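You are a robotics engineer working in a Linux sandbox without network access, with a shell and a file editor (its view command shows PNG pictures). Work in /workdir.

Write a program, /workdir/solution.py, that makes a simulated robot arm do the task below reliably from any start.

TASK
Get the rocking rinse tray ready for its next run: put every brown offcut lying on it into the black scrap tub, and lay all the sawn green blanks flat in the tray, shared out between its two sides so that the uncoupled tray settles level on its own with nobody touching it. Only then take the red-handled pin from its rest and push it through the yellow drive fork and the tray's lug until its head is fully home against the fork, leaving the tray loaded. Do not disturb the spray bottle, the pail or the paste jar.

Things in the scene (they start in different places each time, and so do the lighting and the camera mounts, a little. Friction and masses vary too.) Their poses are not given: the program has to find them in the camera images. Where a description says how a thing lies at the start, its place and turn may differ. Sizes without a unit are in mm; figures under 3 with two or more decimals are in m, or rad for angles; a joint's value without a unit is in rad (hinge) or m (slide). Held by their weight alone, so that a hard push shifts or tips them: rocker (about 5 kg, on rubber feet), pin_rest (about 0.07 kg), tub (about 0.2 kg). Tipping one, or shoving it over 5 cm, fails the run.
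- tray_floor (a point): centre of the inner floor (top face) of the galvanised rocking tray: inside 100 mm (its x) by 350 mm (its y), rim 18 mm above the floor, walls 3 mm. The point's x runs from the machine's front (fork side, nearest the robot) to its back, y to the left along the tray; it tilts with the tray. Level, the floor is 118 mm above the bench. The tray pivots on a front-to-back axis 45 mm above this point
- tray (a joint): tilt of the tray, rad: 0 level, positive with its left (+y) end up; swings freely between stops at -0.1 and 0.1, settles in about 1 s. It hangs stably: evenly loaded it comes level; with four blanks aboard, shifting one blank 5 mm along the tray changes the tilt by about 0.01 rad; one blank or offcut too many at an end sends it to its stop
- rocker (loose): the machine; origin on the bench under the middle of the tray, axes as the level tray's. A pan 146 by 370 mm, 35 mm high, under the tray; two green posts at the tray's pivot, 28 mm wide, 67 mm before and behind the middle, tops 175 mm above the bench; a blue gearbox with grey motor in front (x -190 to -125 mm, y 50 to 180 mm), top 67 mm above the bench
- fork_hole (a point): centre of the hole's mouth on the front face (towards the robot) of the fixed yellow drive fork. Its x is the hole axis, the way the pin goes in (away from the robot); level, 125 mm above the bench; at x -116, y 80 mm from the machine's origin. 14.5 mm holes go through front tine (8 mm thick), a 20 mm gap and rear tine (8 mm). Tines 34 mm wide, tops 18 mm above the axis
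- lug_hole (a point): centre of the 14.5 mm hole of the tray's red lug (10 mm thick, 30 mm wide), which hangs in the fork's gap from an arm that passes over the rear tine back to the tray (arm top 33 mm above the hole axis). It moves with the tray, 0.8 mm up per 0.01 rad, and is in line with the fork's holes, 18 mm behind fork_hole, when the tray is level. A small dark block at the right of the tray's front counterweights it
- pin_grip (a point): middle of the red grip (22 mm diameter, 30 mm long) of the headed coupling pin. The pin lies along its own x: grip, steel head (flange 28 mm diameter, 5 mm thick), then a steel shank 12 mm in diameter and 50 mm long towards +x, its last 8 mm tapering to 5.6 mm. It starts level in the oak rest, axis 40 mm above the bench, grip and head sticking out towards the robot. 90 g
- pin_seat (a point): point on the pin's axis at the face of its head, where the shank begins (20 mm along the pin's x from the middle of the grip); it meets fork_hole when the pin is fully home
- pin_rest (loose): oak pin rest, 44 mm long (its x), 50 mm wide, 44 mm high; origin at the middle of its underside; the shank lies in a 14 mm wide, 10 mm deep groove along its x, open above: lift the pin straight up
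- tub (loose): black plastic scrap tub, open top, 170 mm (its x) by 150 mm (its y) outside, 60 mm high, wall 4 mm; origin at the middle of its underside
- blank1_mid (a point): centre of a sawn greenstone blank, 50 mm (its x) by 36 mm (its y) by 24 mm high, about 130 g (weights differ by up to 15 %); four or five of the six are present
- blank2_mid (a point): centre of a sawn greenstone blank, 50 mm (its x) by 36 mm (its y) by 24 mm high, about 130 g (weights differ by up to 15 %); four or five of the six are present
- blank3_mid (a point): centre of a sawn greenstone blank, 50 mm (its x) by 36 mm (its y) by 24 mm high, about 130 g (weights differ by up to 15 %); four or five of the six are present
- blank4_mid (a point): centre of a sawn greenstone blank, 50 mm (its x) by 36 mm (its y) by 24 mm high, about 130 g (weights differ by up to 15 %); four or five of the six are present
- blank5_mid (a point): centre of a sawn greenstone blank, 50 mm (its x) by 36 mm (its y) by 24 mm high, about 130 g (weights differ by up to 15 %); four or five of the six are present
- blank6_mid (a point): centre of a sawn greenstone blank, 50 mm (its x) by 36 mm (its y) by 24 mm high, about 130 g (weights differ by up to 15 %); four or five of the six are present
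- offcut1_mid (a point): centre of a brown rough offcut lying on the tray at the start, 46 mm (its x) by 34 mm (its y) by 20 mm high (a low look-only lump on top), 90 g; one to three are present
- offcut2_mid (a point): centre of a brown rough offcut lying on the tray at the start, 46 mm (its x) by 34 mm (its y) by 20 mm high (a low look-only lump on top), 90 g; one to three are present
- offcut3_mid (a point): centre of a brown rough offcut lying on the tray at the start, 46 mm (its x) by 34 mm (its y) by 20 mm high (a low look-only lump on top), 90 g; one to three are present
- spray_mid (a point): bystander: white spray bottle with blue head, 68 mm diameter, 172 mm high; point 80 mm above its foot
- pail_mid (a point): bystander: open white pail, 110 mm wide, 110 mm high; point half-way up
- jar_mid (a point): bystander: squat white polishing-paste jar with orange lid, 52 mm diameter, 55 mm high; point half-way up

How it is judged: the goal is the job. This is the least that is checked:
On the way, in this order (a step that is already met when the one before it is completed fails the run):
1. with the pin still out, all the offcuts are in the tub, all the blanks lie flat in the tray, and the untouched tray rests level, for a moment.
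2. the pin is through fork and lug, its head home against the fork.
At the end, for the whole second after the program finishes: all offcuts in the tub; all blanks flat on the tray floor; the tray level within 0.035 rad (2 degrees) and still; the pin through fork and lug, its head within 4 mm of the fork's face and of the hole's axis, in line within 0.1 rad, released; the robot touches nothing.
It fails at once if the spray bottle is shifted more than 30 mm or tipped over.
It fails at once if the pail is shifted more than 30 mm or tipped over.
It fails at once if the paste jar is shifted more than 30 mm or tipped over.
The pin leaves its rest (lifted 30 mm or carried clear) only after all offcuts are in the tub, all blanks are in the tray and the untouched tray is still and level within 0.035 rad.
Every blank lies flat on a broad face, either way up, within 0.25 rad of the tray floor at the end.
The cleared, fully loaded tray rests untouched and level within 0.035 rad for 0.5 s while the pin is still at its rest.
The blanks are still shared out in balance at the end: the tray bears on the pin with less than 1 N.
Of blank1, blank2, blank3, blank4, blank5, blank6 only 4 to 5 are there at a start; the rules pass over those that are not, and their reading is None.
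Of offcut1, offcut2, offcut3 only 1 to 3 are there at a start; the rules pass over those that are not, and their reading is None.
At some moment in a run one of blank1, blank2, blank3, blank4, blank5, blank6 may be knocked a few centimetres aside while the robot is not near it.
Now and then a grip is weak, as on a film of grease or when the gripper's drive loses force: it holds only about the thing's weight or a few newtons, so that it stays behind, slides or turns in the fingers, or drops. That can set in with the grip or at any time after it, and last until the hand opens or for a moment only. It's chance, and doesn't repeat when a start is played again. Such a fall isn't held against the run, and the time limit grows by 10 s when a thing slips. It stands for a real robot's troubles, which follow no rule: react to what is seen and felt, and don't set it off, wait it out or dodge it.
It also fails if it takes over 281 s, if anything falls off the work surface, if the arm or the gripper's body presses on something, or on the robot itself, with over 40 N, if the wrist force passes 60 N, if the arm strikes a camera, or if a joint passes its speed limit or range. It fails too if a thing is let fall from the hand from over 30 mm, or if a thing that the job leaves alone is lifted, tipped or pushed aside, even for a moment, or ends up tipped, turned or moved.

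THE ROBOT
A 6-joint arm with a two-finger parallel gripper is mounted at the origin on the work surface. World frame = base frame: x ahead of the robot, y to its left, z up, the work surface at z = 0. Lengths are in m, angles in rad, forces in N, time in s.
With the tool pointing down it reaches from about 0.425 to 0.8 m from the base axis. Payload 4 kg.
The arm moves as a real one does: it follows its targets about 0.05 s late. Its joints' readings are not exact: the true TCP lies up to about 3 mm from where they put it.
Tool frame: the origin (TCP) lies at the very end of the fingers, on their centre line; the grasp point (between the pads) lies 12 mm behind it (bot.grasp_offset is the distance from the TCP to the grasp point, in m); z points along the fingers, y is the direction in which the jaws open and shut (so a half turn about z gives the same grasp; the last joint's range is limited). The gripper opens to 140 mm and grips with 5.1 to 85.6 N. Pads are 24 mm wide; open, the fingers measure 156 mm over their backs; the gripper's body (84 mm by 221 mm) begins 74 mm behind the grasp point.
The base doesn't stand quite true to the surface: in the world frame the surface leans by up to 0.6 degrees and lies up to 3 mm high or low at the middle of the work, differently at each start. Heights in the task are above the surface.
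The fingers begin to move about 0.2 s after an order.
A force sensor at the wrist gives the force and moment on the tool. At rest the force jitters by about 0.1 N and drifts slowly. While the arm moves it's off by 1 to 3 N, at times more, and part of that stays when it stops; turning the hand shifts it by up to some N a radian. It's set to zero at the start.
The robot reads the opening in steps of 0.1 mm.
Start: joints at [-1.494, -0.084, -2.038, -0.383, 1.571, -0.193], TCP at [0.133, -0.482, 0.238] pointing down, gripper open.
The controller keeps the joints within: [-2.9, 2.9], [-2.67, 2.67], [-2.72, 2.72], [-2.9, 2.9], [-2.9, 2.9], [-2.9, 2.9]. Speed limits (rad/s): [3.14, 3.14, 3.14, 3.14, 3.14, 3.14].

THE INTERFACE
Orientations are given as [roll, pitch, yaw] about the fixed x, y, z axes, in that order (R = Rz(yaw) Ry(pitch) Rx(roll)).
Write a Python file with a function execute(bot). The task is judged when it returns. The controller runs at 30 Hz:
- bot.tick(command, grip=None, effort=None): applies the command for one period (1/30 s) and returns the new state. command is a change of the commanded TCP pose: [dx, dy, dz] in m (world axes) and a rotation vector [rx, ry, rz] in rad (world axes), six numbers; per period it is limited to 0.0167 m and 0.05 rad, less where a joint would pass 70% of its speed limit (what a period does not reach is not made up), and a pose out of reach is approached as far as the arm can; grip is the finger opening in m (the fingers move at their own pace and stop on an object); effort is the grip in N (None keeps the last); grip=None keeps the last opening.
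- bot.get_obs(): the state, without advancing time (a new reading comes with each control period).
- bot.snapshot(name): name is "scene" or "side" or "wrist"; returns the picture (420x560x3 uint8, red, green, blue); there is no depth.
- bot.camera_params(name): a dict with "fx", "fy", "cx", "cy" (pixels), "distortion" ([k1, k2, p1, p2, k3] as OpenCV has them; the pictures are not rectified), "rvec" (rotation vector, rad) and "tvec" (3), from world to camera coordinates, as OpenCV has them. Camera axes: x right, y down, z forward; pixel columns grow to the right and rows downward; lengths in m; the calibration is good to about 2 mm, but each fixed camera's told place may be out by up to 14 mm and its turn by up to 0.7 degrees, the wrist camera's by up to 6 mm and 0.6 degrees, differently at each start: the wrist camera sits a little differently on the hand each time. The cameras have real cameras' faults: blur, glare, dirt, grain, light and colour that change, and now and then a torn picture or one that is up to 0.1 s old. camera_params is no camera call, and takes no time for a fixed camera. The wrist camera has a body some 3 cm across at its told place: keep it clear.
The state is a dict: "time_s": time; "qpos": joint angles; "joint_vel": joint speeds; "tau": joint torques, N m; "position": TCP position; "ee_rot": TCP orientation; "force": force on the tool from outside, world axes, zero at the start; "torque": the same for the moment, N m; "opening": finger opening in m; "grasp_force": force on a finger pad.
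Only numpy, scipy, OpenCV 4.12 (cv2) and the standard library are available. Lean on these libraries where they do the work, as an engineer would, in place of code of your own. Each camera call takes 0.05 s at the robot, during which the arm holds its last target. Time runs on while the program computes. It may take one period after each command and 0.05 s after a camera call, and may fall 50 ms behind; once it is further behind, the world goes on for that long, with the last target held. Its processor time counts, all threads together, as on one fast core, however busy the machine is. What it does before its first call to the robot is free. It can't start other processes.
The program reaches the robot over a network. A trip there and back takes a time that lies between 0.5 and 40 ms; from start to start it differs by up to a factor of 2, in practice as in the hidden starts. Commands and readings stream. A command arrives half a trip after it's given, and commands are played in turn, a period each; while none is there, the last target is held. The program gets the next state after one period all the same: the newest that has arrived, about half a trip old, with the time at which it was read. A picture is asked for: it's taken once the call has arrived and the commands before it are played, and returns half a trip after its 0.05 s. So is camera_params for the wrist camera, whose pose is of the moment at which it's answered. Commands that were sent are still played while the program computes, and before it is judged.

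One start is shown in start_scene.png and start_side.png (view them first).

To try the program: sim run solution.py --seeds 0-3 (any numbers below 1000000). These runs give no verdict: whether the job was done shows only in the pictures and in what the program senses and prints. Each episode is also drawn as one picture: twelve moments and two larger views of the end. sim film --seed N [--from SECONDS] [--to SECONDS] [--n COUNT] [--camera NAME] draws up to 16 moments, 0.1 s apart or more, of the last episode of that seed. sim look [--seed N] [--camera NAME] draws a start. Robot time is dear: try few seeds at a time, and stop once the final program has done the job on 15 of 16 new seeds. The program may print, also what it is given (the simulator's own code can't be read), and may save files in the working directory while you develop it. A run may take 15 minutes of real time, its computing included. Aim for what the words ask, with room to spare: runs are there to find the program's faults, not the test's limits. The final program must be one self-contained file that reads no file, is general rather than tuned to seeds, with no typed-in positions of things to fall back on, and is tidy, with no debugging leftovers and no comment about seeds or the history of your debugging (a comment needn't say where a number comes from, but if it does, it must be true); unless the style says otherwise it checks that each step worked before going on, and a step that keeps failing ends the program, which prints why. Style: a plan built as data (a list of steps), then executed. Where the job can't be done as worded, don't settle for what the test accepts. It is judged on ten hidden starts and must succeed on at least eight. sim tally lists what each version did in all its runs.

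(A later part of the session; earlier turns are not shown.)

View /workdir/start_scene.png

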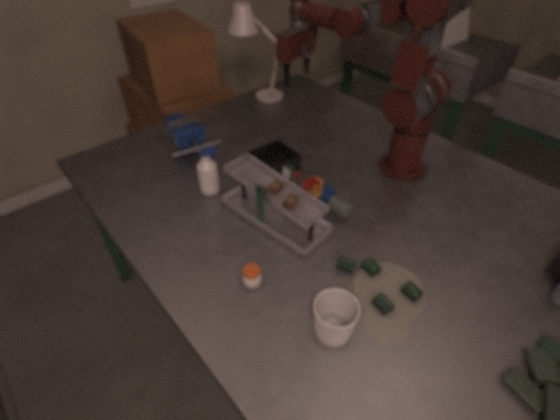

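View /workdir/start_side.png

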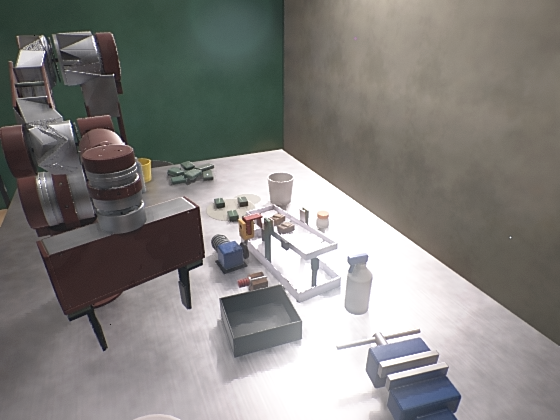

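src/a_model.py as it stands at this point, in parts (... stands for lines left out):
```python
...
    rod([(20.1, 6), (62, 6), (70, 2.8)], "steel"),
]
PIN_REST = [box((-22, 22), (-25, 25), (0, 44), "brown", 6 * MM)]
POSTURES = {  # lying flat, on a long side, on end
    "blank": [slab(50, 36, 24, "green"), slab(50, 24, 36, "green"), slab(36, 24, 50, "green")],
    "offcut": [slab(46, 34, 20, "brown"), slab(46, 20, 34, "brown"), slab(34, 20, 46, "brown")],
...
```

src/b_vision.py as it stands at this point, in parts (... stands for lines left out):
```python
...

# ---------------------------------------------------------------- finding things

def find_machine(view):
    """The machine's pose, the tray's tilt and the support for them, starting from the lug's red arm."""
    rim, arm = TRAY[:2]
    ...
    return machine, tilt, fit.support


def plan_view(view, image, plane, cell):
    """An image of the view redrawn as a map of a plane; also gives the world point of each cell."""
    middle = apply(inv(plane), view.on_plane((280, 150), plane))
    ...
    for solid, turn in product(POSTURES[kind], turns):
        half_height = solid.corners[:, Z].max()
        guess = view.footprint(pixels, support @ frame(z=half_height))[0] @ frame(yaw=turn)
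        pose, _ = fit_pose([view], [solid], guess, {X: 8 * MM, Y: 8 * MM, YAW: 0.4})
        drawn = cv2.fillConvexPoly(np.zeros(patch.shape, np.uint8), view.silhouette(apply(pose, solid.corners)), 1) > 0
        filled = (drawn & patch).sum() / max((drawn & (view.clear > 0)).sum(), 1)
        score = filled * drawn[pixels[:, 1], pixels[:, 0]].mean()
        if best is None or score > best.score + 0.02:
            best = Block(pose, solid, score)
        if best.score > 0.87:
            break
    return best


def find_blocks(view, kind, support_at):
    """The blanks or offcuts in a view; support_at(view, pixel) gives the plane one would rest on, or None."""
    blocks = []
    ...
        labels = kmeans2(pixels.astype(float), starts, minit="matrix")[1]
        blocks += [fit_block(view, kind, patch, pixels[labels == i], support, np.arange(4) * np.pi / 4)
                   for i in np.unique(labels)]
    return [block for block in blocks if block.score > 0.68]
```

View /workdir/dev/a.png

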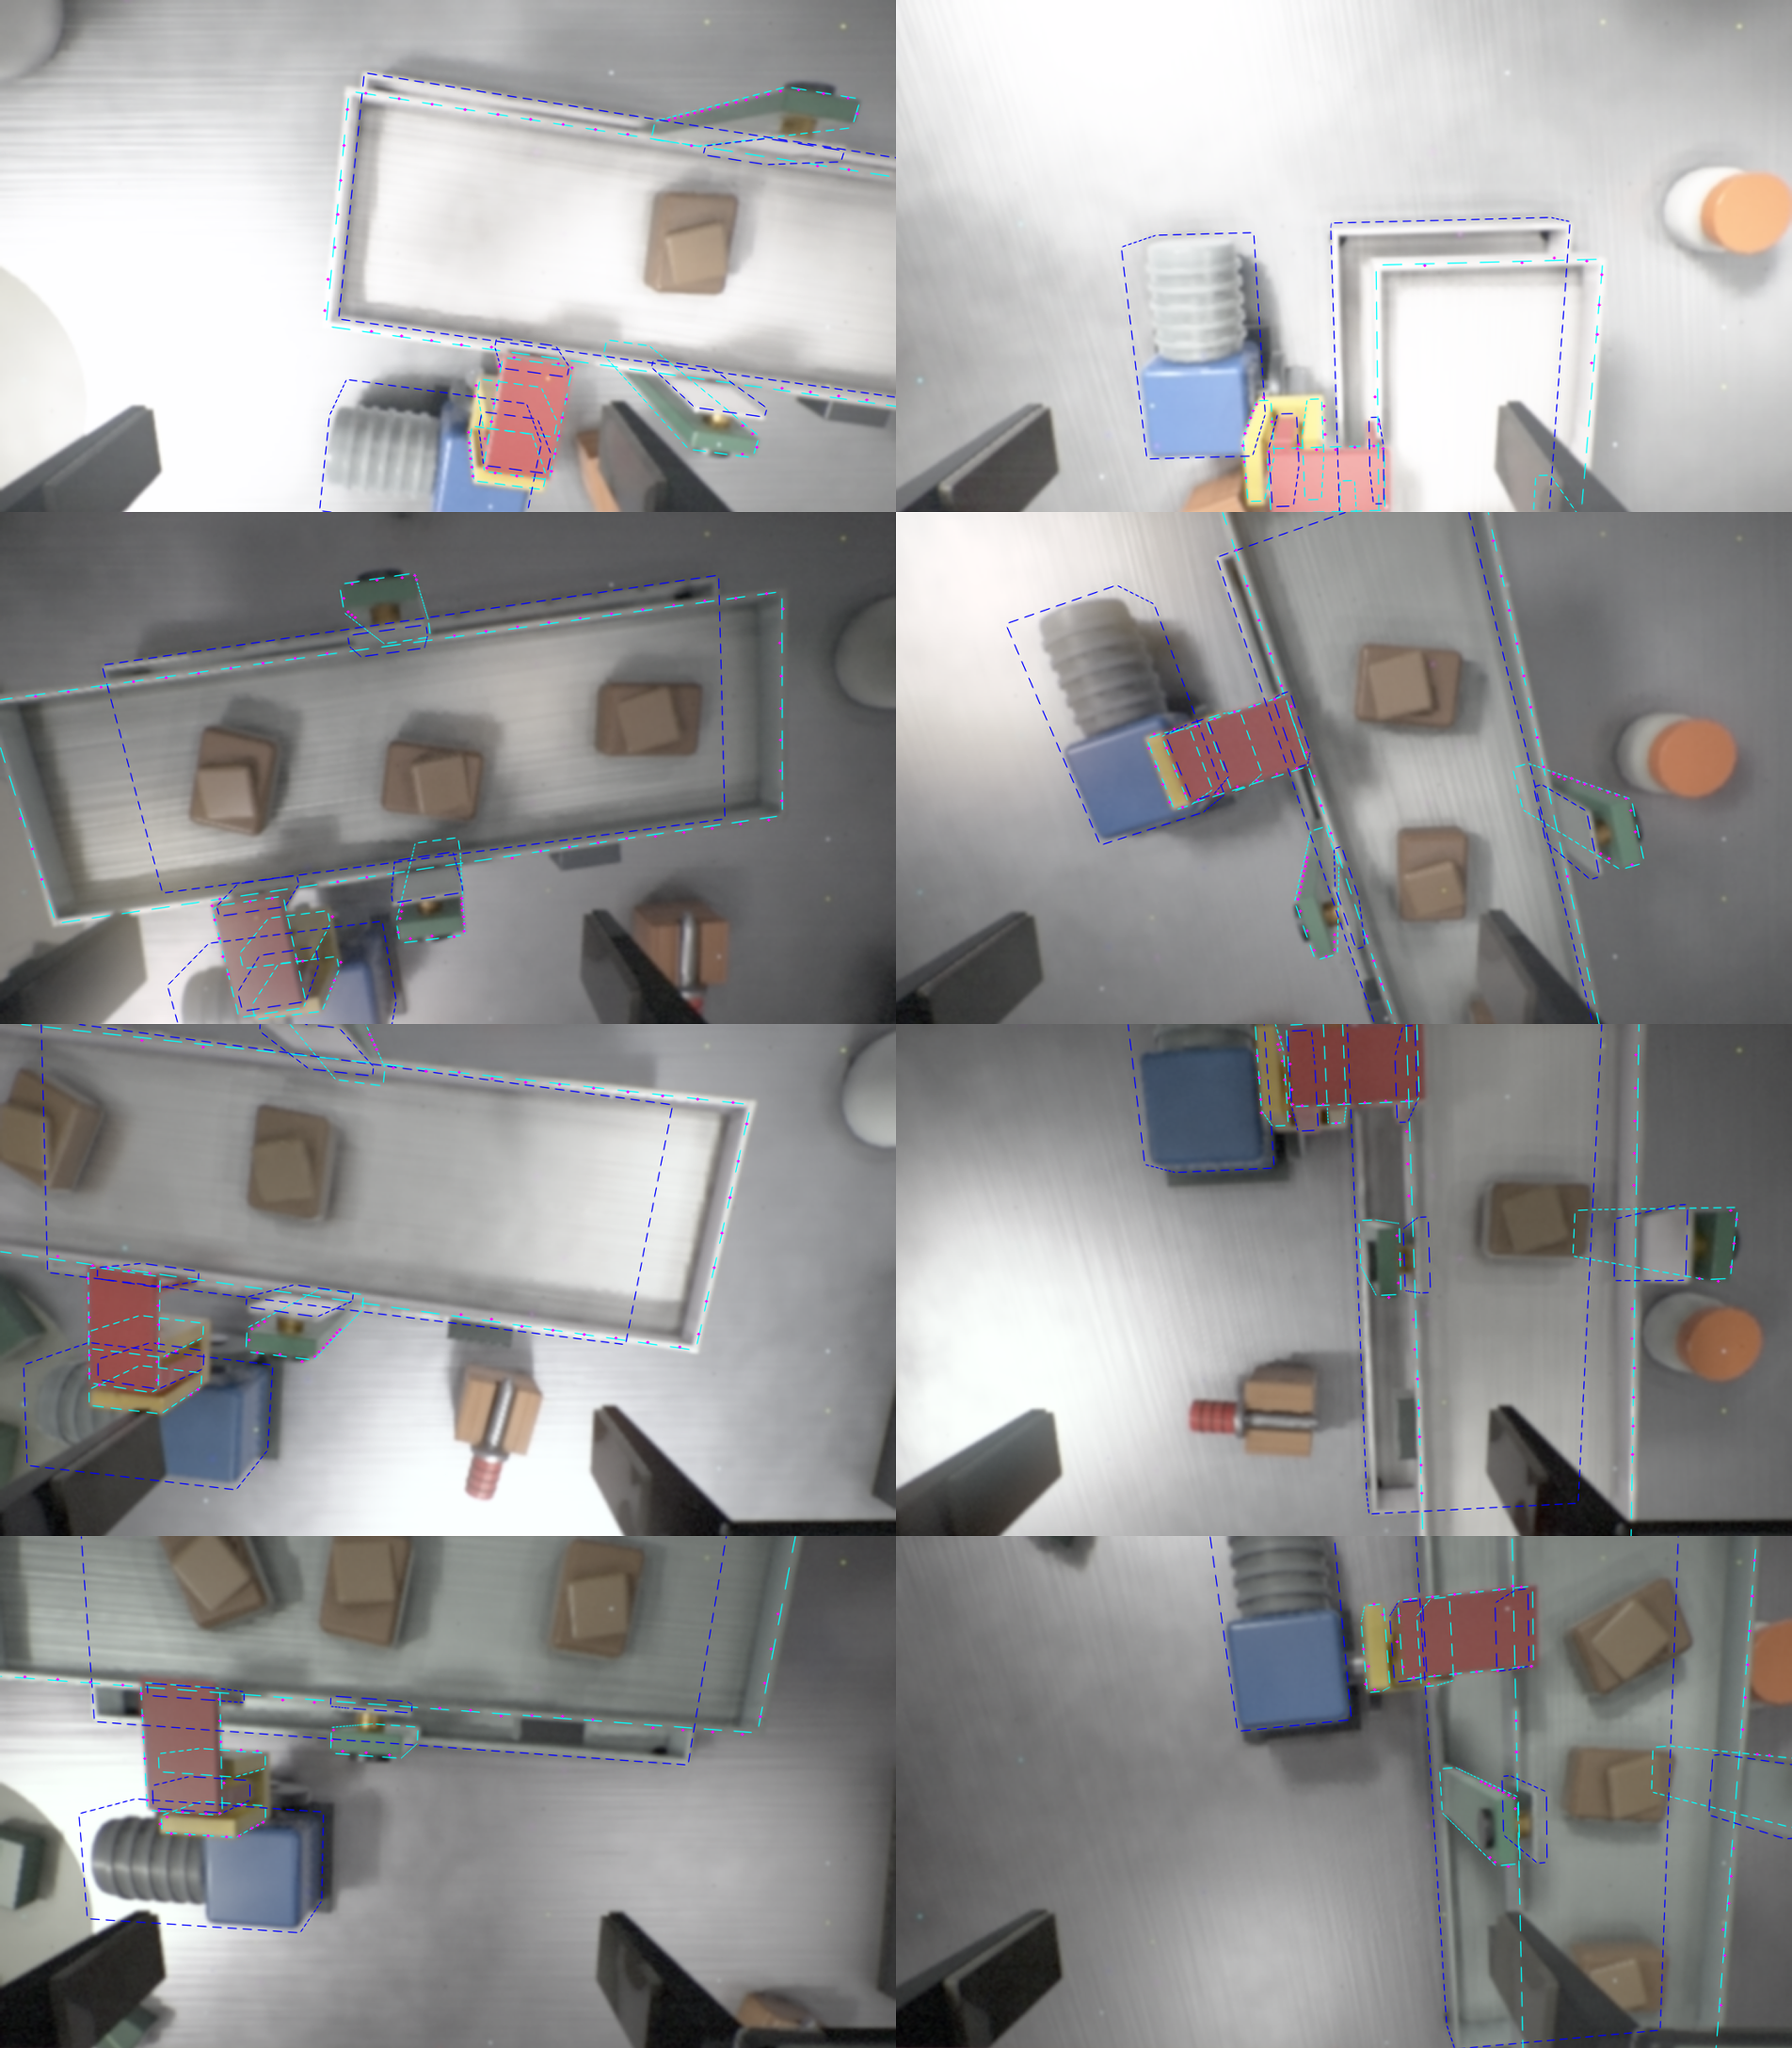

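```bash
cd /workdir; cat > src/c_arm.py <<'E'
# ---------------------------------------------------------------- moving the arm

PERIOD = 1 / 30
WIDE_OPEN = 140 * MM
DOWN = frame(roll=np.pi)


def coordinates(tool):
    """x, y, z and the turns away from pointing down, with the yaw unwrapped as the last joint needs it."""
    roll, pitch, yaw = Rotation.from_matrix((tool @ DOWN)[:3, :3]).as_euler("xyz")
    middle = heading(origin(tool)) - 0.19
    return np.array([*origin(tool), roll, pitch, middle + (yaw - middle + np.pi) % (2 * np.pi) - np.pi])


def wrist_turn(tool):
    """How far the last joint is from the middle of its range, roughly."""
    return abs(coordinates(tool)[YAW] - heading(origin(tool)) + 0.19)


def reachable(tool):
    return wrist_turn(tool) < 2.75 and 0.35 < norm(apply(tool, (0, 0, -0.25))[:2]) < 0.83


class Arm:
    """Smooth and guarded moves, and the gripper. Raises Setback on a bump or when a held thing is lost."""

    def __init__(self, bot):
        self.bot = bot
        self.grip, self.effort, self.held_width = WIDE_OPEN, 40.0, None
        self.state = bot.get_obs()
        self.target = self.pose
        self.wait(0.5)
        self.target = self.pose

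    @property
    def pose(self):
        return frame(*self.state["position"], *self.state["ee_rot"])

    @property
    def force(self):
        return np.array(self.state["force"])

    @property
    def opening(self):
        return self.state["opening"]

    def step(self, pose):
        turn = Rotation.from_matrix(pose[:3, :3] @ self.target[:3, :3].T).as_rotvec()
        self.state = self.bot.tick(np.append(origin(pose) - origin(self.target), turn), self.grip, self.effort)
        self.target = pose
        if self.held_width and self.opening < self.held_width / 2:
            self.held_width = None
            raise Setback("it slipped out of the fingers")

    def wait(self, seconds):
        """Hold still; gives the mean force meanwhile."""
        forces = []
        for _ in range(max(1, round(seconds / PERIOD))):
            self.step(self.target)
            forces.append(self.force)
        return np.mean(forces, axis=0)

    def glide(self, *poses, speed=0.42):
        """Pass through the poses, rounding the corners between them."""
        points = np.array([coordinates(pose) for pose in (self.target, *poses)])
        legs = np.diff(points, axis=0)
        lengths, turns = norm(legs[:, :3], axis=1), norm(legs[:, 3:], axis=1)
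        times = np.max([np.pi / 2 * lengths / speed, np.pi / 2 * turns / 1.4,
                        np.sqrt(3 * lengths), np.sqrt(0.8 * turns), np.full(len(legs), PERIOD)], axis=0)
        overlaps = 0.25 * np.minimum(times[:-1], times[1:])
        starts = np.append(0, np.cumsum(times[:-1] - overlaps))
        at_rest, trail = self.force, [self.target]
        for time in np.arange(PERIOD, starts[-1] + times[-1] + PERIOD, PERIOD):
            shares = (1 - np.cos(np.pi * np.clip((time - starts) / times, 0, 1))) / 2
            self.step(frame(*points[0] + shares @ legs) @ DOWN)
            trail.append(self.target)
            if min(norm(self.force - at_rest), norm(self.force)) > 18:
                for pose in trail[-2:-9:-1]:
                    self.step(pose)
                raise Setback("the hand bumped into something")

    def settle(self):
        """Come to rest in free space, and take the pose reached as the one commanded."""
        self.wait(0.2)
        for _ in range(20):
            if np.abs(self.state["joint_vel"]).max() < 0.01:
                break
            self.wait(PERIOD)
        self.target = self.pose

    def travel(self, goal, height):
        """Go to the goal by way of at least the given height, keeping away from the base."""
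        start = self.target
        first, last = (raised(pose, max(0.0, height - pose[Z, 3])) for pose in (start, goal))
        route = [first, last, goal]
        midway = (coordinates(first) + coordinates(last)) / 2
        if norm(midway[:2]) < 0.4 and norm(origin(last) - origin(first)) > 0.3:
            midway[:2] *= 0.5 / norm(midway[:2])
            route.insert(1, frame(*midway) @ DOWN)
        self.glide(*route)
        self.settle()
        if norm(origin(self.pose) - origin(goal)) > 3 * MM:
            self.glide(goal)
            self.settle()
        if norm(origin(self.pose) - origin(goal)) > 5 * MM:
            raise Setback("the arm cannot reach that far")

    def feel(self, goal, speed, limit):
        """Move straight to the goal, but stop at a force over the limit; says whether it did stop."""
        at_rest = self.wait(0.1)
        start, end = coordinates(self.target), coordinates(goal)
        periods = max(norm((end - start)[:3]) / speed, norm((end - start)[3:]) / 0.3) / PERIOD
        for point in np.linspace(start, end, int(periods) + 2)[1:]:
            self.step(frame(*point) @ DOWN)
            if norm(self.force - at_rest) > limit:
                self.step(self.pose)
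                return True
        return False

    def wait_for_fingers(self):
        self.wait(0.3)
        for _ in range(45):
            before = self.opening
            self.wait(2 * PERIOD)
            arrived = abs(self.opening - self.grip) < 1.5 * MM
            if arrived or (abs(self.opening - before) < 0.15 * MM and self.state["grasp_force"] > 0.2):
                return

    def spread(self, width):
        """Set the fingers going to a width without waiting for them."""
        self.grip, self.held_width = width, None

    def open(self, width):
        self.spread(width)
        if abs(self.opening - width) > 1.5 * MM:
            self.wait_for_fingers()

    def close_on(self, width, effort):
        """Grip something of about the given width."""
        before = self.grip
        self.grip, self.effort = 0.0, effort
        self.wait_for_fingers()
        gripped = self.opening
        if abs(gripped - width) > 4 * MM:
            self.open(before)
            raise Setback(f"the fingers closed to {gripped / MM:.0f} mm, not {width / MM:.0f} mm")
        self.held_width = gripped


# ---------------------------------------------------------------- room for the hand

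def outline_points(solids, pose):
    """Points along all the edges of a body."""
    return np.vstack([apply(pose, solid.middles + share * solid.spans) for solid in solids for share in (-0.5, 0, 0.5)])


def column_points(top, radius):
    turns, heights = np.meshgrid(np.arange(0, 2 * np.pi, 0.15), np.arange(top[Z], 0, -0.015))
    return np.column_stack([top[X] + radius * np.cos(turns.ravel()), top[Y] + radius * np.sin(turns.ravel()),
                            heights.ravel()])


def clearance(tool, opening, obstacles):
    """The least distance between the hand and the obstacle points as it comes straight down to a pose."""
    near = obstacles[norm(obstacles[:, :2] - origin(tool)[:2], axis=1) < 0.25]
    near = apply(inv(tool), np.vstack([near - (0, 0, height) for height in (0, 0.04, 0.08, 0.12)]))
    return min(norm(np.maximum(low - near, near - high).clip(0), axis=1).min(initial=1.0)
               for low, high in hand_boxes(opening))


E
cat > src/d_job.py <<'E'
# ---------------------------------------------------------------- the job

TRAVEL_HEIGHT = 0.215
LEVEL_ENOUGH = 0.007
TILT_PER_METRE = 2.0  # of shifting one blank along the tray
PLACES = {  # along the tray, in the order they are filled; the lever arms of the two sides cancel
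    4: np.array([120, -120, 66, -66]) * MM,
    5: np.array([125, -135, 73, -83, 20]) * MM,
}
SWEEP = [(0.49, -0.3), (0.49, 0.15), (0.49, 0.6), (0.49, 1.0), (0.68, 0.55), (0.7, 0.0), (0.68, -0.5), (0.49, -0.8)]

Grasp = namedtuple("Grasp", "hold width opening")  # hold: the tool's pose in the frame of the thing


class Job:
    """What is known about the scene, and the actions and checks that the plan is made of."""

    def __init__(self, bot):
        self.bot, self.arm = bot, Arm(bot)
        self.camera = Camera(bot.camera_params("wrist"), self.arm.pose)
        self.to_fingertips = frame(z=bot.grasp_offset)
        self.wide_views = []
        self.machine, self.tilt, self.calibrated = None, 0.0, False
        self.tub = self.pin_spot = self.pin_hold = None
        self.bystanders = {}
        self.on_tray = {"offcut": [], "blank": []}
        self.on_bench = {"offcut": [], "blank": []}
        self.in_tub, self.binned, self.offcut_count, self.blank_count = [], 0, 0, 0
        self.sweeps = self.glances = 0
        self.bench_checked = self.pin_moved = False
        self.pin_gap = None

    # ------------------------------------------------------------ looking

    def look(self):
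        pictures = [self.bot.snapshot("wrist") for _ in range(3)]
        self.arm.wait(PERIOD)
        return View(self.camera, np.sort(pictures, axis=0)[1], self.arm.pose, self.arm.opening)

    def look_at(self, point, distance, yaw=None, lean=0.0):
        """A view with the point above the fingers in the picture."""
        turned = frame(yaw=heading(point) if yaw is None else yaw, pitch=-lean) @ DOWN
        aimed = apply(turned @ self.camera.mount, distance * np.array([0, -0.17, 1]))
        self.arm.travel(frame(*point - aimed) @ turned, TRAVEL_HEIGHT)
        return self.look()

    def look_down_on(self, point, distance, aside=0.0):
        """A view of a point from as nearly overhead as the arm's reach allows."""
        outward = frame(*point, yaw=heading(point))
        nudge = np.clip(0.5 - norm(point[:2]), 0, 0.06)
        lean = np.interp(norm(point[:2]), (0.36, 0.46), (-0.3, 0))
        return self.look_at(apply(outward, (nudge, aside, 0)), distance, heading(point), lean)

    def look_wide(self, radius, azimuth):
        self.arm.spread(WIDE_OPEN)
        self.arm.travel(frame(yaw=azimuth) @ frame(x=radius, z=0.36, pitch=-0.26) @ DOWN, TRAVEL_HEIGHT)
        return self.look()

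    def next_sweep(self):
        self.sweeps += 1
        return self.look_wide(*SWEEP[(self.sweeps - 1) % len(SWEEP)])

    def look_at_tray(self, kind):
        """Measure the tray's tilt once it has stopped swinging, and find the blocks of a kind on it."""
        self.arm.spread(WIDE_OPEN)
        view = self.look_at(apply(self.machine, (-15 * MM, 0, FLOOR_HEIGHT)), 0.33, heading(self.machine[:, X]))
        tilts = []
        for _ in range(8):
            tilt, support = measure_tilt(view, self.machine, tilts[-1:])
            tilts += [tilt] if support > 0.25 else []
            if len(tilts) > 1 and abs(tilts[-1] - tilts[-2]) < 0.003:
                self.tilt = np.mean(tilts[-2:])
                self.on_tray[kind] = find_blocks(view, kind, self.tray_support)
                return
            self.arm.wait(0.15)
            view = self.look()
        raise Setback("the tray cannot be seen at rest")

    @property
    def tray(self):
        return tray_pose(self.machine, self.tilt)

    @property
    def bench(self):
        """The plane of the bench, with its axes along the world's."""
        return self.machine @ frame(yaw=-heading(self.machine[:, X]))

    def tray_support(self, view, pixel):
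        return self.tray if within(view, pixel, self.tray @ frame(z=15 * MM), TRAY_HALF - 3 * MM) else None

    def tub_support(self, view, pixel):
        return raised(self.tub, TUB_FLOOR) if within(view, pixel, raised(self.tub, 20 * MM), TUB_HALF) else None

    def bench_support(self, view, pixel):
        point = view.on_plane(pixel, self.bench)
        hidden = within(view, pixel, self.tray @ frame(z=18 * MM), TRAY_HALF + 3 * MM)
        on_machine = within(view, pixel, raised(self.machine, 35 * MM), (73 * MM, 185 * MM))
        on_post = within(view, pixel, raised(self.machine, PIVOT_HEIGHT), (80 * MM, 25 * MM))
        if hidden or on_machine or on_post or self.tub_support(view, pixel) is not None or norm(point[:2]) > 0.8:
            return None
        return self.bench

    def obstacles(self, but=None):
        blocks = [*self.in_tub, *sum(self.on_tray.values(), []), *sum(self.on_bench.values(), [])]
        bodies = machine_bodies(self.machine, self.tilt) + [(TUB, self.tub)]
        bodies += [([block.solid], block.pose) for block in blocks if block is not but]
        return np.vstack([outline_points(*body) for body in bodies] + list(self.bystanders.values()))

    # ------------------------------------------------------------ getting to know the scene

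    def locate_machine(self):
        if not self.wide_views:
            self.wide_views.append(self.look_wide(0.49, -0.62))
        view = self.look_wide(*[(0.55, 0.0), (0.58, 0.15), (0.52, -0.15)][(len(self.wide_views) - 1) % 3])
        self.wide_views.append(view)
        machine, tilt, support = find_machine(view)
        if support > 0.3:
            self.machine, self.tilt = machine, tilt

    def calibrate(self):
        """View the machine with the hand turned all ways round, which shows up errors in the camera's mount."""
        views = []
        for spot, distance, turn, lean in [((-40, 30), 0.27, 1.2, 0.0), ((-60, 50), 0.22, 0.0, -0.15),
                                           ((-40, 20), 0.27, -1.5, -0.2), ((-60, 40), 0.25, -2.7, -0.25)]:
            point = apply(self.machine, np.append(np.array(spot) * MM, FLOOR_HEIGHT + 20 * MM))
            views.append(self.look_at(point, distance, heading(point) + turn, lean))
        self.machine, self.tilt, support = fit_mount(views + self.wide_views[-1:], self.machine, self.tilt)
        self.calibrated = support > 0.25

    def locate_tub(self):
        view = self.wide_views[0]
        tub, score = find_tub(view, self.bench)
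        if score < 0.6:
            self.glances += 1
            view = self.look_wide(0.49, (-0.5, -0.85, -0.7)[self.glances % 3])
            tub, score = find_tub(view, self.bench)
        if score > 0.45:
            self.tub = tub
            self.bystanders["blue"] = find_blue_things(view, self.machine)
        for view in self.wide_views:
            self.spot_pin(view)

    def count_offcuts(self):
        self.look_at_tray("offcut")
        self.offcut_count = len(self.on_tray["offcut"])

    def note_bench_blocks(self, view, kind, forget=False):
        """Add the blocks seen on the bench to those known; with forget, drop any that should show but do not."""
        seen = [block for block in find_blocks(view, kind, self.bench_support) if self.is_loose(block, kind)]
        kept = [old for old in self.on_bench[kind]
                if all(norm((origin(old.pose) - origin(new.pose))[:2]) > 25 * MM for new in seen)
                and not (forget and view.sees(apply(old.pose, old.solid.corners)))]
        self.on_bench[kind] = kept + seen
        return seen

    def is_loose(self, block, kind):
        return True

    def locate_blanks(self):
        """Look the bench over from two places, as glare can hide a blank from one."""
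        self.glances += 1
        shift = 0.06 * (self.glances % 3 - 1)
        views = [self.look_wide(0.5, 0.45 + shift), self.look_wide(0.49, 0.8 + shift)]
        for view in views:
            self.note_bench_blocks(view, "blank")
        rim, score = max((find_pail(view, self.bench) for view in views), key=lambda found: found[1])
        if score > 0.25:
            self.bystanders["pail"] = column_points(rim, PAIL_RADIUS + 3 * MM)
        self.count_blanks()

    def count_blanks(self):
        self.blank_count = min(len(self.on_bench["blank"]) + len(self.on_tray["blank"]), max(PLACES))

    # ------------------------------------------------------------ handling blocks

    def grasps(self, block):
        """The ways to grip a block that the hand has room for, each with its merit."""
        obstacles, options = self.obstacles(but=block), []
        for quarter, lean, play in product(range(4), (0, -0.25, 0.25, -0.5, 0.5), (20 * MM, 9 * MM)):
            width = block.size[Y if quarter % 2 == 0 else X]
            height = max(block.size[Z] - 10 * MM, 16 * MM + 8 * MM * abs(lean)) - block.size[Z] / 2
            hold = frame(z=height, pitch=lean, yaw=quarter * np.pi / 2) @ DOWN @ self.to_fingertips
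            tool = block.pose @ hold
            if reachable(tool):
                room = min(clearance(tool, width + play, obstacles), play / 2)
                if room > 1 * MM:
                    options.append((Grasp(hold, width, width + play), room / MM - 8 * abs(lean) - wrist_turn(tool)))
        if not options:
            raise Setback("there is no room for the fingers")
        return sorted(options, key=lambda option: -option[1])

    def pick(self, pose, grasp, effort=40.0):
        """Grip the thing at a pose, without lifting it yet."""
        tool = pose @ grasp.hold
        self.arm.spread(grasp.opening)
        self.arm.travel(raised(tool, max(0.0, TRAVEL_HEIGHT - 0.02 - tool[Z, 3])), TRAVEL_HEIGHT)
        self.arm.open(grasp.opening)
        self.arm.glide(raised(tool, 28 * MM))
        self.arm.settle()
        if self.arm.feel(tool, 0.04, 6.0) and self.arm.pose[Z, 3] > tool[Z, 3] + 4 * MM:
            raise Setback("the fingers met something on the way down")
        self.arm.close_on(grasp.width, effort)

    def let_go(self, play=8 * MM):
        self.arm.open(self.arm.opening + play)
        self.rise()

    def rise(self):
        self.arm.glide(raised(self.arm.target, max(0.0, TRAVEL_HEIGHT - 0.02 - self.arm.target[Z, 3])))

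    def forget(self, block):
        for known in (*self.on_tray.values(), *self.on_bench.values()):
            known[:] = [other for other in known if other is not block]

    def close_look(self, kind):
        """The next block to fetch from the bench, freshly seen; searches the bench if none is known."""
        for _ in SWEEP:
            if self.on_bench[kind]:
                break
            self.note_bench_blocks(self.next_sweep(), kind)
        else:
            raise Setback(f"one {kind} is nowhere to be seen")
        known = max(self.on_bench[kind], key=self.elbow_room)
        spot = origin(known.pose)
        self.forget(known)
        for distance, aside in ((0.36, 0.0), (0.42, 0.12), (0.42, -0.12)):
            view = self.look_down_on(spot, distance, aside)
            seen = [block for block in self.note_bench_blocks(view, kind)
                    if view.sees(apply(block.pose, block.solid.corners)) and norm(origin(block.pose) - spot) < 0.09]
            if seen:
                return min(seen, key=lambda block: norm(origin(block.pose) - spot))
        raise Setback(f"the {kind} is no longer where it was seen")

    def elbow_room(self, block):
        return norm((self.obstacles(but=block) - origin(block.pose))[:, :2], axis=1).min()

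    def make_safe(self):
        """After a setback: put down a block that is still held, and get clear."""
        if self.arm.held_width and self.pin_hold is None:
            self.arm.feel(raised(self.arm.target, -self.arm.target[Z, 3]), 0.04, 6.0)
            self.arm.open(self.arm.opening + 8 * MM)
        if not self.arm.held_width:
            self.pin_hold = None
        self.arm.wait(0.2)
        self.rise()

    # ------------------------------------------------------------ offcuts

    def bin_offcut(self):
        offcuts = self.on_tray["offcut"]
        offcut = max(offcuts, key=self.elbow_room) if offcuts else self.close_look("offcut")
        grasp = self.grasps(offcut)[0][0]
        obstacles = self.obstacles(but=offcut)

        def merit(pose):
            tool = pose @ grasp.hold
            walls = (TUB_HALF - np.abs(apply(inv(self.tub) @ pose, offcut.solid.corners)[:, :2])).min() - 4 * MM
            others = min([norm((origin(pose) - origin(other.pose))[:2]) - 50 * MM for other in self.in_tub] + [1])
            room = min(walls, others, 15 * MM)
            if room > -20 * MM:
                room = min(room, 2 * clearance(tool, grasp.opening, obstacles) - 20 * MM)
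            return room / MM - wrist_turn(tool) - 100 * (not reachable(tool))

        height = TUB_FLOOR + offcut.size[Z] / 2 + 3 * MM
        spots = [self.tub @ frame(x * MM, y * MM, height, yaw=quarter * np.pi / 2)
                 for x, y in [*product((-38, 38), (-31, 31)), (0, 0)] for quarter in range(4)]
        release = max(spots, key=merit) @ grasp.hold
        self.pick(offcut.pose, grasp)
        self.forget(offcut)
        self.arm.travel(raised(release, 30 * MM), TRAVEL_HEIGHT)
        self.arm.feel(release, 0.04, 5.0)
        self.binned += 1
        self.let_go()
        self.look_in_tub()

    def look_in_tub(self):
        self.in_tub = find_blocks(self.look_down_on(origin(self.tub), 0.38), "offcut", self.tub_support)
        self.binned = max(self.binned, len(self.in_tub))

    def offcuts_binned(self):
        self.look_at_tray("offcut")
        if self.binned + len(self.on_tray["offcut"]) < self.offcut_count:
            self.look_in_tub()
        return not self.on_tray["offcut"] and self.binned >= self.offcut_count

    # ------------------------------------------------------------ blanks

    def along_tray(self, block):
        return apply(inv(self.tray), origin(block.pose))[Y]

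    def sits_at(self, blank, place):
        local = inv(self.tray) @ blank.pose
        return blank.flat and abs(local[Y, 3] - place) < 12 * MM and abs(local[X, 3]) < 10 * MM and abs(local[Y, X]) < 0.2

    def stray_blanks(self):
        return [blank for blank in self.on_tray["blank"]
                if not any(self.sits_at(blank, place) for places in PLACES.values() for place in places)]

    def expected_tilt(self, added):
        """The tilt the tray will settle at when the given lever arm of one blank is added to its load."""
        load = sum(map(self.along_tray, self.on_tray["blank"]))
        free_tilt = self.tilt if abs(self.tilt) < 0.9 * TILT_STOP else -TILT_PER_METRE * load
        return np.clip(free_tilt - TILT_PER_METRE * added, -TILT_STOP, TILT_STOP)

    def load_blank(self):
        strays = self.stray_blanks()
        blank = max(strays, key=self.elbow_room) if strays else self.close_look("blank")
        if not blank.flat:
            return self.topple(blank)
        others = [self.along_tray(other) for other in self.on_tray["blank"] if other is not blank]
        place = max(PLACES[self.blank_count], key=lambda y: min([abs(y - other) for other in others] + [40 * MM]))
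        lever = self.along_tray(blank) if strays else 0.0
        before, after = self.expected_tilt(-lever) if strays else self.tilt, self.expected_tilt(place - lever)
        obstacles = self.obstacles(but=blank)

        def laid(hold, tilt, gap=0.0):
            return tray_pose(self.machine, tilt) @ frame(y=place, z=blank.size[Z] / 2 + gap) @ hold

        options = []
        for (grasp, merit), turn in product(self.grasps(blank)[:8], (0, np.pi)):
            hold = frame(yaw=turn) @ grasp.hold
            tool = laid(hold, self.tilt)
            if reachable(tool):
                room = min(clearance(tool, grasp.width + 8 * MM, obstacles), 5 * MM)
                swing = abs(coordinates(tool)[YAW] - coordinates(blank.pose @ grasp.hold)[YAW])
                options.append((merit + 2 * room / MM - swing - wrist_turn(tool), grasp, hold))
        if not options:
            raise Setback("no grip on the blank can be brought to the tray")
        _, grasp, hold = max(options, key=lambda option: option[0])
        self.pick(blank.pose, grasp)
        self.forget(blank)
        self.arm.travel(laid(hold, before, 25 * MM), TRAVEL_HEIGHT)
        # The blank takes the tray down with it, so that nothing drops when the fingers open.
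        if not self.arm.feel(laid(hold, before, 1 * MM), 0.04, 5.0):
            self.arm.feel(laid(hold, after, 1 * MM), 0.025, 5.0)
        self.let_go()

    def topple(self, blank):
        raise Setback("standing")

    def blanks_loaded(self):
        self.look_at_tray("blank")
        if self.stray_blanks() or len(self.on_tray["blank"]) < self.blank_count:
            return False
        if self.blank_count < max(PLACES) and not self.bench_checked:
            self.bench_checked, self.on_bench["blank"] = True, []
            self.locate_blanks()
        return len(self.on_tray["blank"]) >= self.blank_count

    def trim(self):
        """Slide the blank with the most room towards the high end, by as much as the tilt calls for."""
        way = np.sign(self.tilt)
        blanks = sorted(self.on_tray["blank"], key=lambda blank: way * self.along_tray(blank))
        places = np.array([way * self.along_tray(blank) for blank in blanks])
        limits = np.append(places[1:] - 41 * MM, TRAY_HALF[Y] - 23 * MM)
        limits = np.where(places < 0, np.minimum(limits, -19 * MM), limits)  # each stays on its own side
        chosen = (limits - places).argmax()
        shift = way * min(abs(self.tilt) / TILT_PER_METRE, (limits - places)[chosen])
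        blank = blanks[chosen]
        across = [grasp for grasp, _ in self.grasps(blank) if abs((blank.pose @ grasp.hold)[:, Y] @ self.tray[:, X]) > 0.7]
        if not across:
            raise Setback("there is no room for the fingers")
        self.pick(blank.pose, across[0], effort=25.0)
        moved = tray_pose(self.machine, self.tilt - TILT_PER_METRE * shift) @ frame(y=shift) @ inv(self.tray)
        self.arm.feel(moved @ self.arm.target, 0.03, 6.0)
        self.let_go()

    def tray_level(self):
        self.look_at_tray("blank")
        blanks = self.on_tray["blank"]
        if len(blanks) < self.blank_count or not all(blank.flat for blank in blanks):
            raise Setback("not all the blanks are seen lying flat in the tray")
        return abs(self.tilt) < LEVEL_ENOUGH

    # ------------------------------------------------------------ the pin

    def grip_patches(self, view):
        """The red patches of a view other than the tray's lug."""
        lug = view.silhouette(apply(self.tray, np.vstack([part.corners for part in TRAY[1:4]])))
        return [patch for patch in view.patches("red", 0.2, 120)
                if cv2.pointPolygonTest(lug, tuple(patch.mean(0)), True) < -4]

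    def spot_pin(self, view):
        plane = raised(self.bench, PIN_REST_HEIGHT)
        for patch in self.grip_patches(view):
            pose, length, _ = view.footprint(patch, plane)
            if 15 * MM < length < 55 * MM and norm(origin(pose)[:2]) > 0.25:
                self.pin_spot = origin(pose)
                return patch
        return None

    def measure_pin(self):
        """The pin's pose, from views to either side of it."""
        self.arm.spread(WIDE_OPEN)
        for _ in SWEEP:
            if self.pin_spot is not None:
                break
            self.spot_pin(self.next_sweep())
        else:
            raise Setback("the pin is nowhere to be seen")
        views, patches = [], []
        for aside in (0.09, -0.09):
            views.append(self.look_down_on(self.pin_spot, 0.33, aside))
            patches.append(self.spot_pin(views[-1]))
            if patches[-1] is None:
                self.pin_spot = None
                raise Setback("the pin is no longer where it was seen")
        return fit_pin(views, patches, self.bench, in_rest=not self.pin_moved)

    def take_pin(self):
        pin = self.measure_pin()
        obstacles, options = self.obstacles(), []
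        for lean in (0, -0.15, 0.15, -0.3, 0.3):
            # The pads sit close behind the head, which then cannot slide back or tip far between them.
            hold = frame(x=1 * MM - 14 * MM * abs(lean), pitch=lean) @ DOWN @ self.to_fingertips
            room = clearance(pin @ hold, 42 * MM, obstacles)
            if room > 1 * MM and reachable(pin @ hold) and reachable(self.pin_at(-60 * MM) @ hold):
                options.append((min(room, 8 * MM) / MM - 15 * abs(lean), hold))
        if not options:
            raise Setback("there is no room to grip the pin")
        hold = max(options, key=lambda option: option[0])[1]
        self.pick(pin, Grasp(hold, 22 * MM, 42 * MM), effort=70.0)
        self.pin_hold, self.pin_moved = hold, True
        self.arm.glide(raised(self.arm.target, 25 * MM), speed=0.06)
        self.rise()

    def pin_at(self, depth):
        """The pin's pose on the fork's axis, with its head the given distance past the fork's face."""
        return self.machine @ FORK_HOLE @ frame(x=depth - PIN_SEAT)

    def insert_pin(self):
        self.arm.travel(self.pin_at(-58 * MM) @ self.pin_hold, TRAVEL_HEIGHT)
        self.look()
        at_rest = self.arm.wait(0.2)
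        depth, give, stalled = -58 * MM, np.zeros(2), 0
        while stalled < 10 and depth < 4 * MM:
            force = (self.arm.force - at_rest) @ self.machine[:3, :3]
            side = force[1:]
            give = np.clip(give + np.clip((side - np.clip(side, -1.5, 1.5)) * 0.04 * MM, -0.3 * MM, 0.3 * MM), -5 * MM, 5 * MM)
            pace = 0.025 if -38 * MM < depth < -5 * MM else 0.012
            depth += pace * PERIOD * np.clip(1 + force[X] / 10, -1, 1)
            stalled = stalled + 1 if force[X] < -7 else 0
            self.arm.step(self.pin_at(depth) @ frame(0, *give) @ self.pin_hold)
        reached = (inv(self.pin_at(0)) @ self.arm.pose @ inv(self.pin_hold))[X, 3]
        print('INS', depth, reached, give)
        self.arm.step(self.pin_at(reached) @ frame(0, *give) @ self.pin_hold)
        self.arm.open(44 * MM)
        self.arm.glide(self.pin_at(reached - 8 * MM) @ self.pin_hold)
        self.pin_hold = None
        self.rise()

    def pin_home(self):
        home = self.pin_at(0)
        self.arm.spread(WIDE_OPEN)
        view = self.look_at(origin(home), 0.25, heading(home[:, X]))
        pin, support = fit_pose([view], PIN[:1], home, {X: 10 * MM, Y: 2 * MM, YAW: 0.05}, (12, 6, 3, 2))
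        print('HOME', (inv(home) @ pin)[:3, 3], support)
        return True


# ---------------------------------------------------------------- the plan

Step = namedtuple("Step", "name action done tries check_first", defaults=[False])

PLAN = [  # each action is repeated until its check holds, at most `tries` times
    Step("find the machine", Job.locate_machine, lambda job: job.machine is not None, 3),
    Step("calibrate the wrist camera", Job.calibrate, lambda job: job.calibrated, 2),
    Step("find the tub", Job.locate_tub, lambda job: job.tub is not None, 3),
    Step("count the offcuts", Job.count_offcuts, lambda job: job.offcut_count > 0, 3),
    Step("put the offcuts in the tub", Job.bin_offcut, Job.offcuts_binned, 8),
    Step("find the blanks", Job.locate_blanks, lambda job: job.blank_count in PLACES, 3),
    Step("lay the blanks in the tray", Job.load_blank, Job.blanks_loaded, 12),
    Step("balance the tray", Job.trim, Job.tray_level, 7, check_first=True),
    Step("take the pin", Job.take_pin, lambda job: job.pin_hold is not None, 3),
    Step("push the pin home", Job.insert_pin, Job.pin_home, 1),
]


def carry_out(step, job):
    """Work at one step; gives None once it is done, or else the reason why it is not."""
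    reason = "its check never held"
    for attempt in range(step.tries + step.check_first):
        for part in (step.done,) if step.check_first and attempt == 0 else (step.action, step.done):
            try:
                if part(job) and part is step.done:
                    return None
            except Setback as setback:
                reason = str(setback)
                print(f"{job.arm.state['time_s']:5.1f} s  {step.name}: {reason}")
                job.make_safe()
    return reason


def execute(bot):
    cv2.setNumThreads(1)
    job = Job(bot)
    for step in PLAN:
        reason = carry_out(step, job)
        if reason:
            print(f"Stopped: could not {step.name}: {reason}.")
            return
        print(f"{job.arm.state['time_s']:5.1f} s  {step.name}: done")
E
python3 - <<'E'
import re
p='src/a_model.py';s=open(p).read()
s=s.replace('POSTURES = {','TUB = [box((-83, 83), (-73, 73), (0, 60))]\nPOSTURES = {');open(p,'w').write(s)
p='src/b_vision.py';s=open(p).read()
s=s.replace('''def plan_view(''','''def measure_tilt(view, machine, guesses):
    """The tray's tilt against the fixed parts of the machine, and the support for it."""
    def matched(tilt):
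        return sum(len(match.points) for match in match_edges(view, view.pose, [(TRAY, tray_pose(machine, tilt))], 2)[0])

    tilt = max(guesses or np.linspace(-TILT_STOP, TILT_STOP, 11), key=matched)
    fit = fit_edges([view], lambda v: machine_bodies(machine @ frame(*v[:3], yaw=v[3]), tilt + v[4]),
                    [1 * MM, 1 * MM, 1 * MM, 0.004, 0.03], (4, 2, 2))
    return tilt + fit.values[4], fit.support


def within(view, pixel, plane, half_sizes):
    """Whether a pixel shows a point of the rectangle about the plane's origin."""
    return bool((np.abs(apply(inv(plane), view.on_plane(pixel, plane))[:2]) < half_sizes).all())


def find_blue_things(view, machine):
    """Obstacle points for the spray bottle, by its blue head, and for anything larger that is blue."""
    points = [np.zeros((0, 3))]
    for patch in view.patches("blue", 0.25, 150):
        if within(view, patch.mean(0), machine @ frame(-0.16, 0.09, 0.06), (0.07, 0.09)):
            continue
        head, length, _ = view.footprint(patch, raised(machine, SPRAY_HEIGHT))
        if length < 80 * MM:
            points.append(column_points(origin(head), SPRAY_RADIUS + 10 * MM))
        else:
            points.append(view.on_plane(patch[::20], raised(machine, 0.12)))
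    return np.vstack(points)


def fit_pin(views, patches, bench, in_rest):
    """The pose of the pin from the patches that its red grip makes in two views."""
    projections = [view.camera.matrix @ inv(view.pose)[:3] for view in views]
    point = cv2.triangulatePoints(*projections, *(patch.mean(0) for patch in patches)).ravel()
    middle = apply(inv(bench), point[:3] / point[3])
    free = {X: 5 * MM, Y: 5 * MM, Z: 5 * MM, YAW: 0.2}
    oak = [apply(inv(bench), views[0].on_plane(patch, raised(bench, PIN_REST_HEIGHT))) - middle
           for patch in views[0].patches("brown", 0.15, 100)]
    oak = np.vstack(oak)
    oak = oak[norm(oak, axis=1) < 0.08]
    guess = bench @ frame(*middle, yaw=heading(oak.mean(0)))
    fits = [fit_pose(views, PIN, guess @ frame(yaw=turn), free, (4, 3, 2)) for turn in (-0.15, 0, 0.15)]
    pin, support = max(fits, key=lambda fit: fit[1])
    return pin


def plan_view(''')
s=s.replace('''pose, _ = fit_pose([view], [solid], guess, {X: 8 * MM, Y: 8 * MM, YAW: 0.4})
        drawn = cv2.fillConvexPoly(np.zeros(patch.shape, np.uint8), view.silhouette(apply(pose, solid.corners)), 1) > 0
''','''pose, edges = fit_pose([view], [solid], guess, {X: 8 * MM, Y: 8 * MM, YAW: 0.4})
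        drawn = cv2.fillConvexPoly(np.zeros(patch.shape, np.uint8), view.silhouette(apply(pose, solid.corners)), 1)
        covered = cv2.dilate(drawn, np.ones((3, 3), np.uint8))[pixels[:, 1], pixels[:, 0]].mean()
''').replace('''        score = filled * drawn[pixels[:, 1], pixels[:, 0]].mean()
        if best is None or score > best.score + 0.02:''','''        score = 0.7 * filled * covered + 0.3 * edges
        if best is None or score > best.score + (0.05 if best.flat and solid is not best.solid else 0):''').replace("best.score > 0.87","best.score > 0.83").replace("block.score > 0.68","block.score > 0.6")
open(p,'w').write(s)
E
cat > dev/rec.py <<'E'

# ---- development recorder
import pickle as _pk, os as _os, time as _time, traceback as _tb
np.set_printoptions(precision=4,suppress=True,linewidth=170)
_L={'views':[],'ticks':[],'marks':[]}
def _p6(T): return np.r_[T[:3,3],Rotation.from_matrix(T[:3,:3]).as_euler('xyz')]
_vi=View.__init__
def _init(self,camera,picture,tool,opening):
    _vi(self,camera,picture,tool,opening); self.n=len(_L['views'])
    j=_J[0]
    _L['views'].append(dict(img=picture,tool=tool,opening=opening,t=j.arm.state['time_s'],tilt=j.tilt))
View.__init__=_init
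_J=[None]
_ji=Job.__init__
def _jinit(self,bot): _J[0]=self;_ji(self,bot);_L['cam']=bot.camera_params('wrist');_L['tool0']=self.arm.pose
Job.__init__=_jinit
_st=Arm.step
def _step(self,pose):
    try:_st(self,pose)
    finally:
        s=self.state;_L['ticks'].append([s['time_s'],*origin(pose),*s['position'],*s['force'],s['opening'],s['grasp_force'],*s['qpos'],*s['torque']])
Arm.step=_step
def _wrap(name,fmt):
    f=globals()[name]
    def g(*a,**k):
        r=f(*a,**k);_L['marks'].append(f"{_J[0].arm.state['time_s']:6.1f} v{len(_L['views'])-1} {name} {fmt(r)}");return r
    globals()[name]=g
_wrap('find_machine',lambda r:(r[0] is not None and _p6(r[0]),round(float(r[1]),4),round(float(r[2]),2)))
_wrap('fit_mount',lambda r:(_p6(r[0]),round(float(r[1]),4),round(float(r[2]),2)))
_wrap('measure_tilt',lambda r:np.array(r))
_wrap('find_tub',lambda r:(_p6(r[0]),round(r[1],2)))
_wrap('find_pail',lambda r:(r[0],round(r[1],2)))
_wrap('fit_pin',lambda r:(_p6(r),_p6(inv(_J[0].bench)@r)[2]))
_wrap('find_blocks',lambda r:' | '.join(f"{b.pose[0,3]*1e3:.0f},{b.pose[1,3]*1e3:.0f} y{_J[0].along_tray(b)*1e3:.0f} h{b.size[2]*1e3:.0f} s{b.score:.2f}" for b in r))
_ex=execute
def execute(bot):
    try:_ex(bot)
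    except Exception:print(_tb.format_exc())
    j=_J[0];_L.update(machine=j.machine,mount=j.camera.mount,tub=j.tub)
    tag=open('dev/tag').read().strip()
    _pk.dump(_L,open(f'data/r{tag}.pkl','wb'));open(f'data/r{tag}.txt','w').write('\n'.join(_L['marks'])+'\n')
E
cat > dev/go.sh <<'E'
cd /workdir; cat src/*.py > solution.py; cat solution.py $EXTRA dev/rec.py > dev/run.py
for s in "$@"; do echo $s > dev/tag; sim run dev/run.py --seeds $s | grep -v '^1 run'; done
E
time bash dev/go.sh 0; cat data/r0.txt
```

```text
seed 0: ran (74.33 s, 2.44 s of it while the program computed)
  peaks (forces smoothed over 0.04 s; joint_speed as a share of its limit): {'wrist_N': 11.09, 'joint_speed': 0.56}
  printed:
      4.0 s  find the machine: done
     11.9 s  calibrate the wrist camera: done
     11.9 s  find the tub: done
     16.9 s  count the offcuts: done
     22.8 s  put the offcuts in the tub: the hand bumped into something
     28.8 s  put the offcuts in the tub: done
     33.0 s  find the blanks: done
     46.0 s  lay the blanks in the tray: standing
     47.2 s  lay the blanks in the tray: standing
     48.4 s  lay the blanks in the tray: standing
     50.0 s  lay the blanks in the tray: standing
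     65.2 s  lay the blanks in the tray: standing
     66.8 s  lay the blanks in the tray: standing
     68.0 s  lay the blanks in the tray: standing
     69.2 s  lay the blanks in the tray: standing
     70.5 s  lay the blanks in the tray: standing
     71.7 s  lay the blanks in the tray: standing
    Stopped: could not lay the blanks in the tray: standing.
seed 0 drawn, picture: /workdir/pics/film_7_0.png
   4.0 v1 find_machine (array([ 0.6139, -0.1489,  0.001 ,  0.    ,  0.    , -0.1438]), 0.0014, 0.54)
  11.9 v5 fit_mount (array([ 0.6178, -0.1475,  0.0005,  0.0058,  0.0121, -0.1485]), -0.016, 0.36)
  11.9 v5 find_tub (array([ 0.5407, -0.4524, -0.0009,  0.    ,  0.    ,  3.0543]), 0.7)
  15.9 v6 measure_tilt [-0.018   0.6818]
  16.3 v7 measure_tilt [-0.0129  0.6549]
  16.6 v8 measure_tilt [-0.0183  0.6372]
  16.9 v9 measure_tilt [-0.0182  0.6396]
  16.9 v9 find_blocks 632,-135 y16 h20 s0.82
  26.7 v10 measure_tilt [-0.0037  0.6549]
  27.0 v11 measure_tilt [-0.0044  0.6435]
  27.0 v11 find_blocks 
  28.8 v12 find_blocks 563,-405 y-263 h20 s0.68
  33.0 v14 find_blocks 441,255 y373 h24 s0.80 | 494,344 y468 h24 s0.85 | 501,492 y616 h24 s0.70
  33.0 v14 find_blocks 493,342 y467 h24 s0.80 | 441,253 y371 h24 s0.74 | 498,489 y612 h50 s0.77 | 358,432 y535 h24 s0.79
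  33.0 v14 find_pail (array([0.6042, 0.0143, 0.1119]), 0.19)
  33.0 v14 find_pail (array([0.7631, 0.2498, 0.1119]), 0.23)
  34.6 v15 find_blocks 493,342 y466 h24 s0.77 | 439,255 y373 h24 s0.74 | 357,433 y536 h24 s0.85
  45.7 v16 measure_tilt [-0.0992  0.6   ]
  46.0 v17 measure_tilt [-0.0993  0.5575]
  46.0 v17 find_blocks 636,-30 y123 h36 s0.77
  46.9 v18 measure_tilt [-0.0998  0.6182]
  47.2 v19 measure_tilt [-0.0989  0.6195]
  47.2 v19 find_blocks 635,-30 y123 h36 s0.74
  48.1 v20 measure_tilt [-0.1016  0.5702]
  48.4 v21 measure_tilt [-0.1001  0.6   ]
  48.4 v21 find_blocks 635,-30 y123 h36 s0.74
  49.3 v22 measure_tilt [-0.0929  0.5664]
  49.6 v23 measure_tilt [-0.0994  0.5841]
  50.0 v24 measure_tilt [-0.0965  0.5398]
  50.0 v24 find_blocks 635,-30 y123 h36 s0.75
  50.8 v25 measure_tilt [-0.1009  0.5929]
  51.2 v26 measure_tilt [-0.1     0.5856]
  51.2 v26 find_blocks 636,-28 y126 h24 s0.71
  54.0 v27 find_blocks 425,354 y480 h36 s0.65 | 500,492 y628 h24 s0.82
  64.8 v28 measure_tilt [-0.0153  0.6637]
  65.2 v29 measure_tilt [-0.0155  0.6404]
  65.2 v29 find_blocks 636,-26 y124 h36 s0.77 | 601,-270 y-122 h24 s0.76
  66.1 v30 measure_tilt [-0.0096  0.6789]
  66.5 v31 measure_tilt [-0.0159  0.6518]
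  66.8 v32 measure_tilt [-0.0152  0.6518]
  66.8 v32 find_blocks 636,-26 y124 h36 s0.77 | 601,-270 y-122 h24 s0.78
  67.7 v33 measure_tilt [-0.0155  0.6296]
  68.0 v34 measure_tilt [-0.0164  0.646 ]
  68.0 v34 find_blocks 636,-26 y124 h36 s0.78 | 601,-270 y-122 h24 s0.78
  68.9 v35 measure_tilt [-0.0162  0.6545]
  69.2 v36 measure_tilt [-0.0161  0.6283]
  69.2 v36 find_blocks 636,-26 y124 h36 s0.77 | 601,-270 y-122 h24 s0.78
  70.1 v37 measure_tilt [-0.0161  0.6126]
  70.5 v38 measure_tilt [-0.0161  0.6126]
  70.5 v38 find_blocks 636,-26 y124 h36 s0.77 | 601,-270 y-122 h24 s0.79
  71.3 v39 measure_tilt [-0.0147  0.6036]
  71.7 v40 measure_tilt [-0.0155  0.6106]
  71.7 v40 find_blocks 636,-26 y124 h36 s0.77 | 601,-270 y-122 h24 s0.78
  72.5 v41 measure_tilt [-0.0165  0.6306]
  72.8 v42 measure_tilt [-0.0171  0.6549]
  72.8 v42 find_blocks 636,-26 y124 h36 s0.76 | 601,-270 y-122 h24 s0.78

real	2m10.036s
user	0m0.039s
sys	0m0.034s
```

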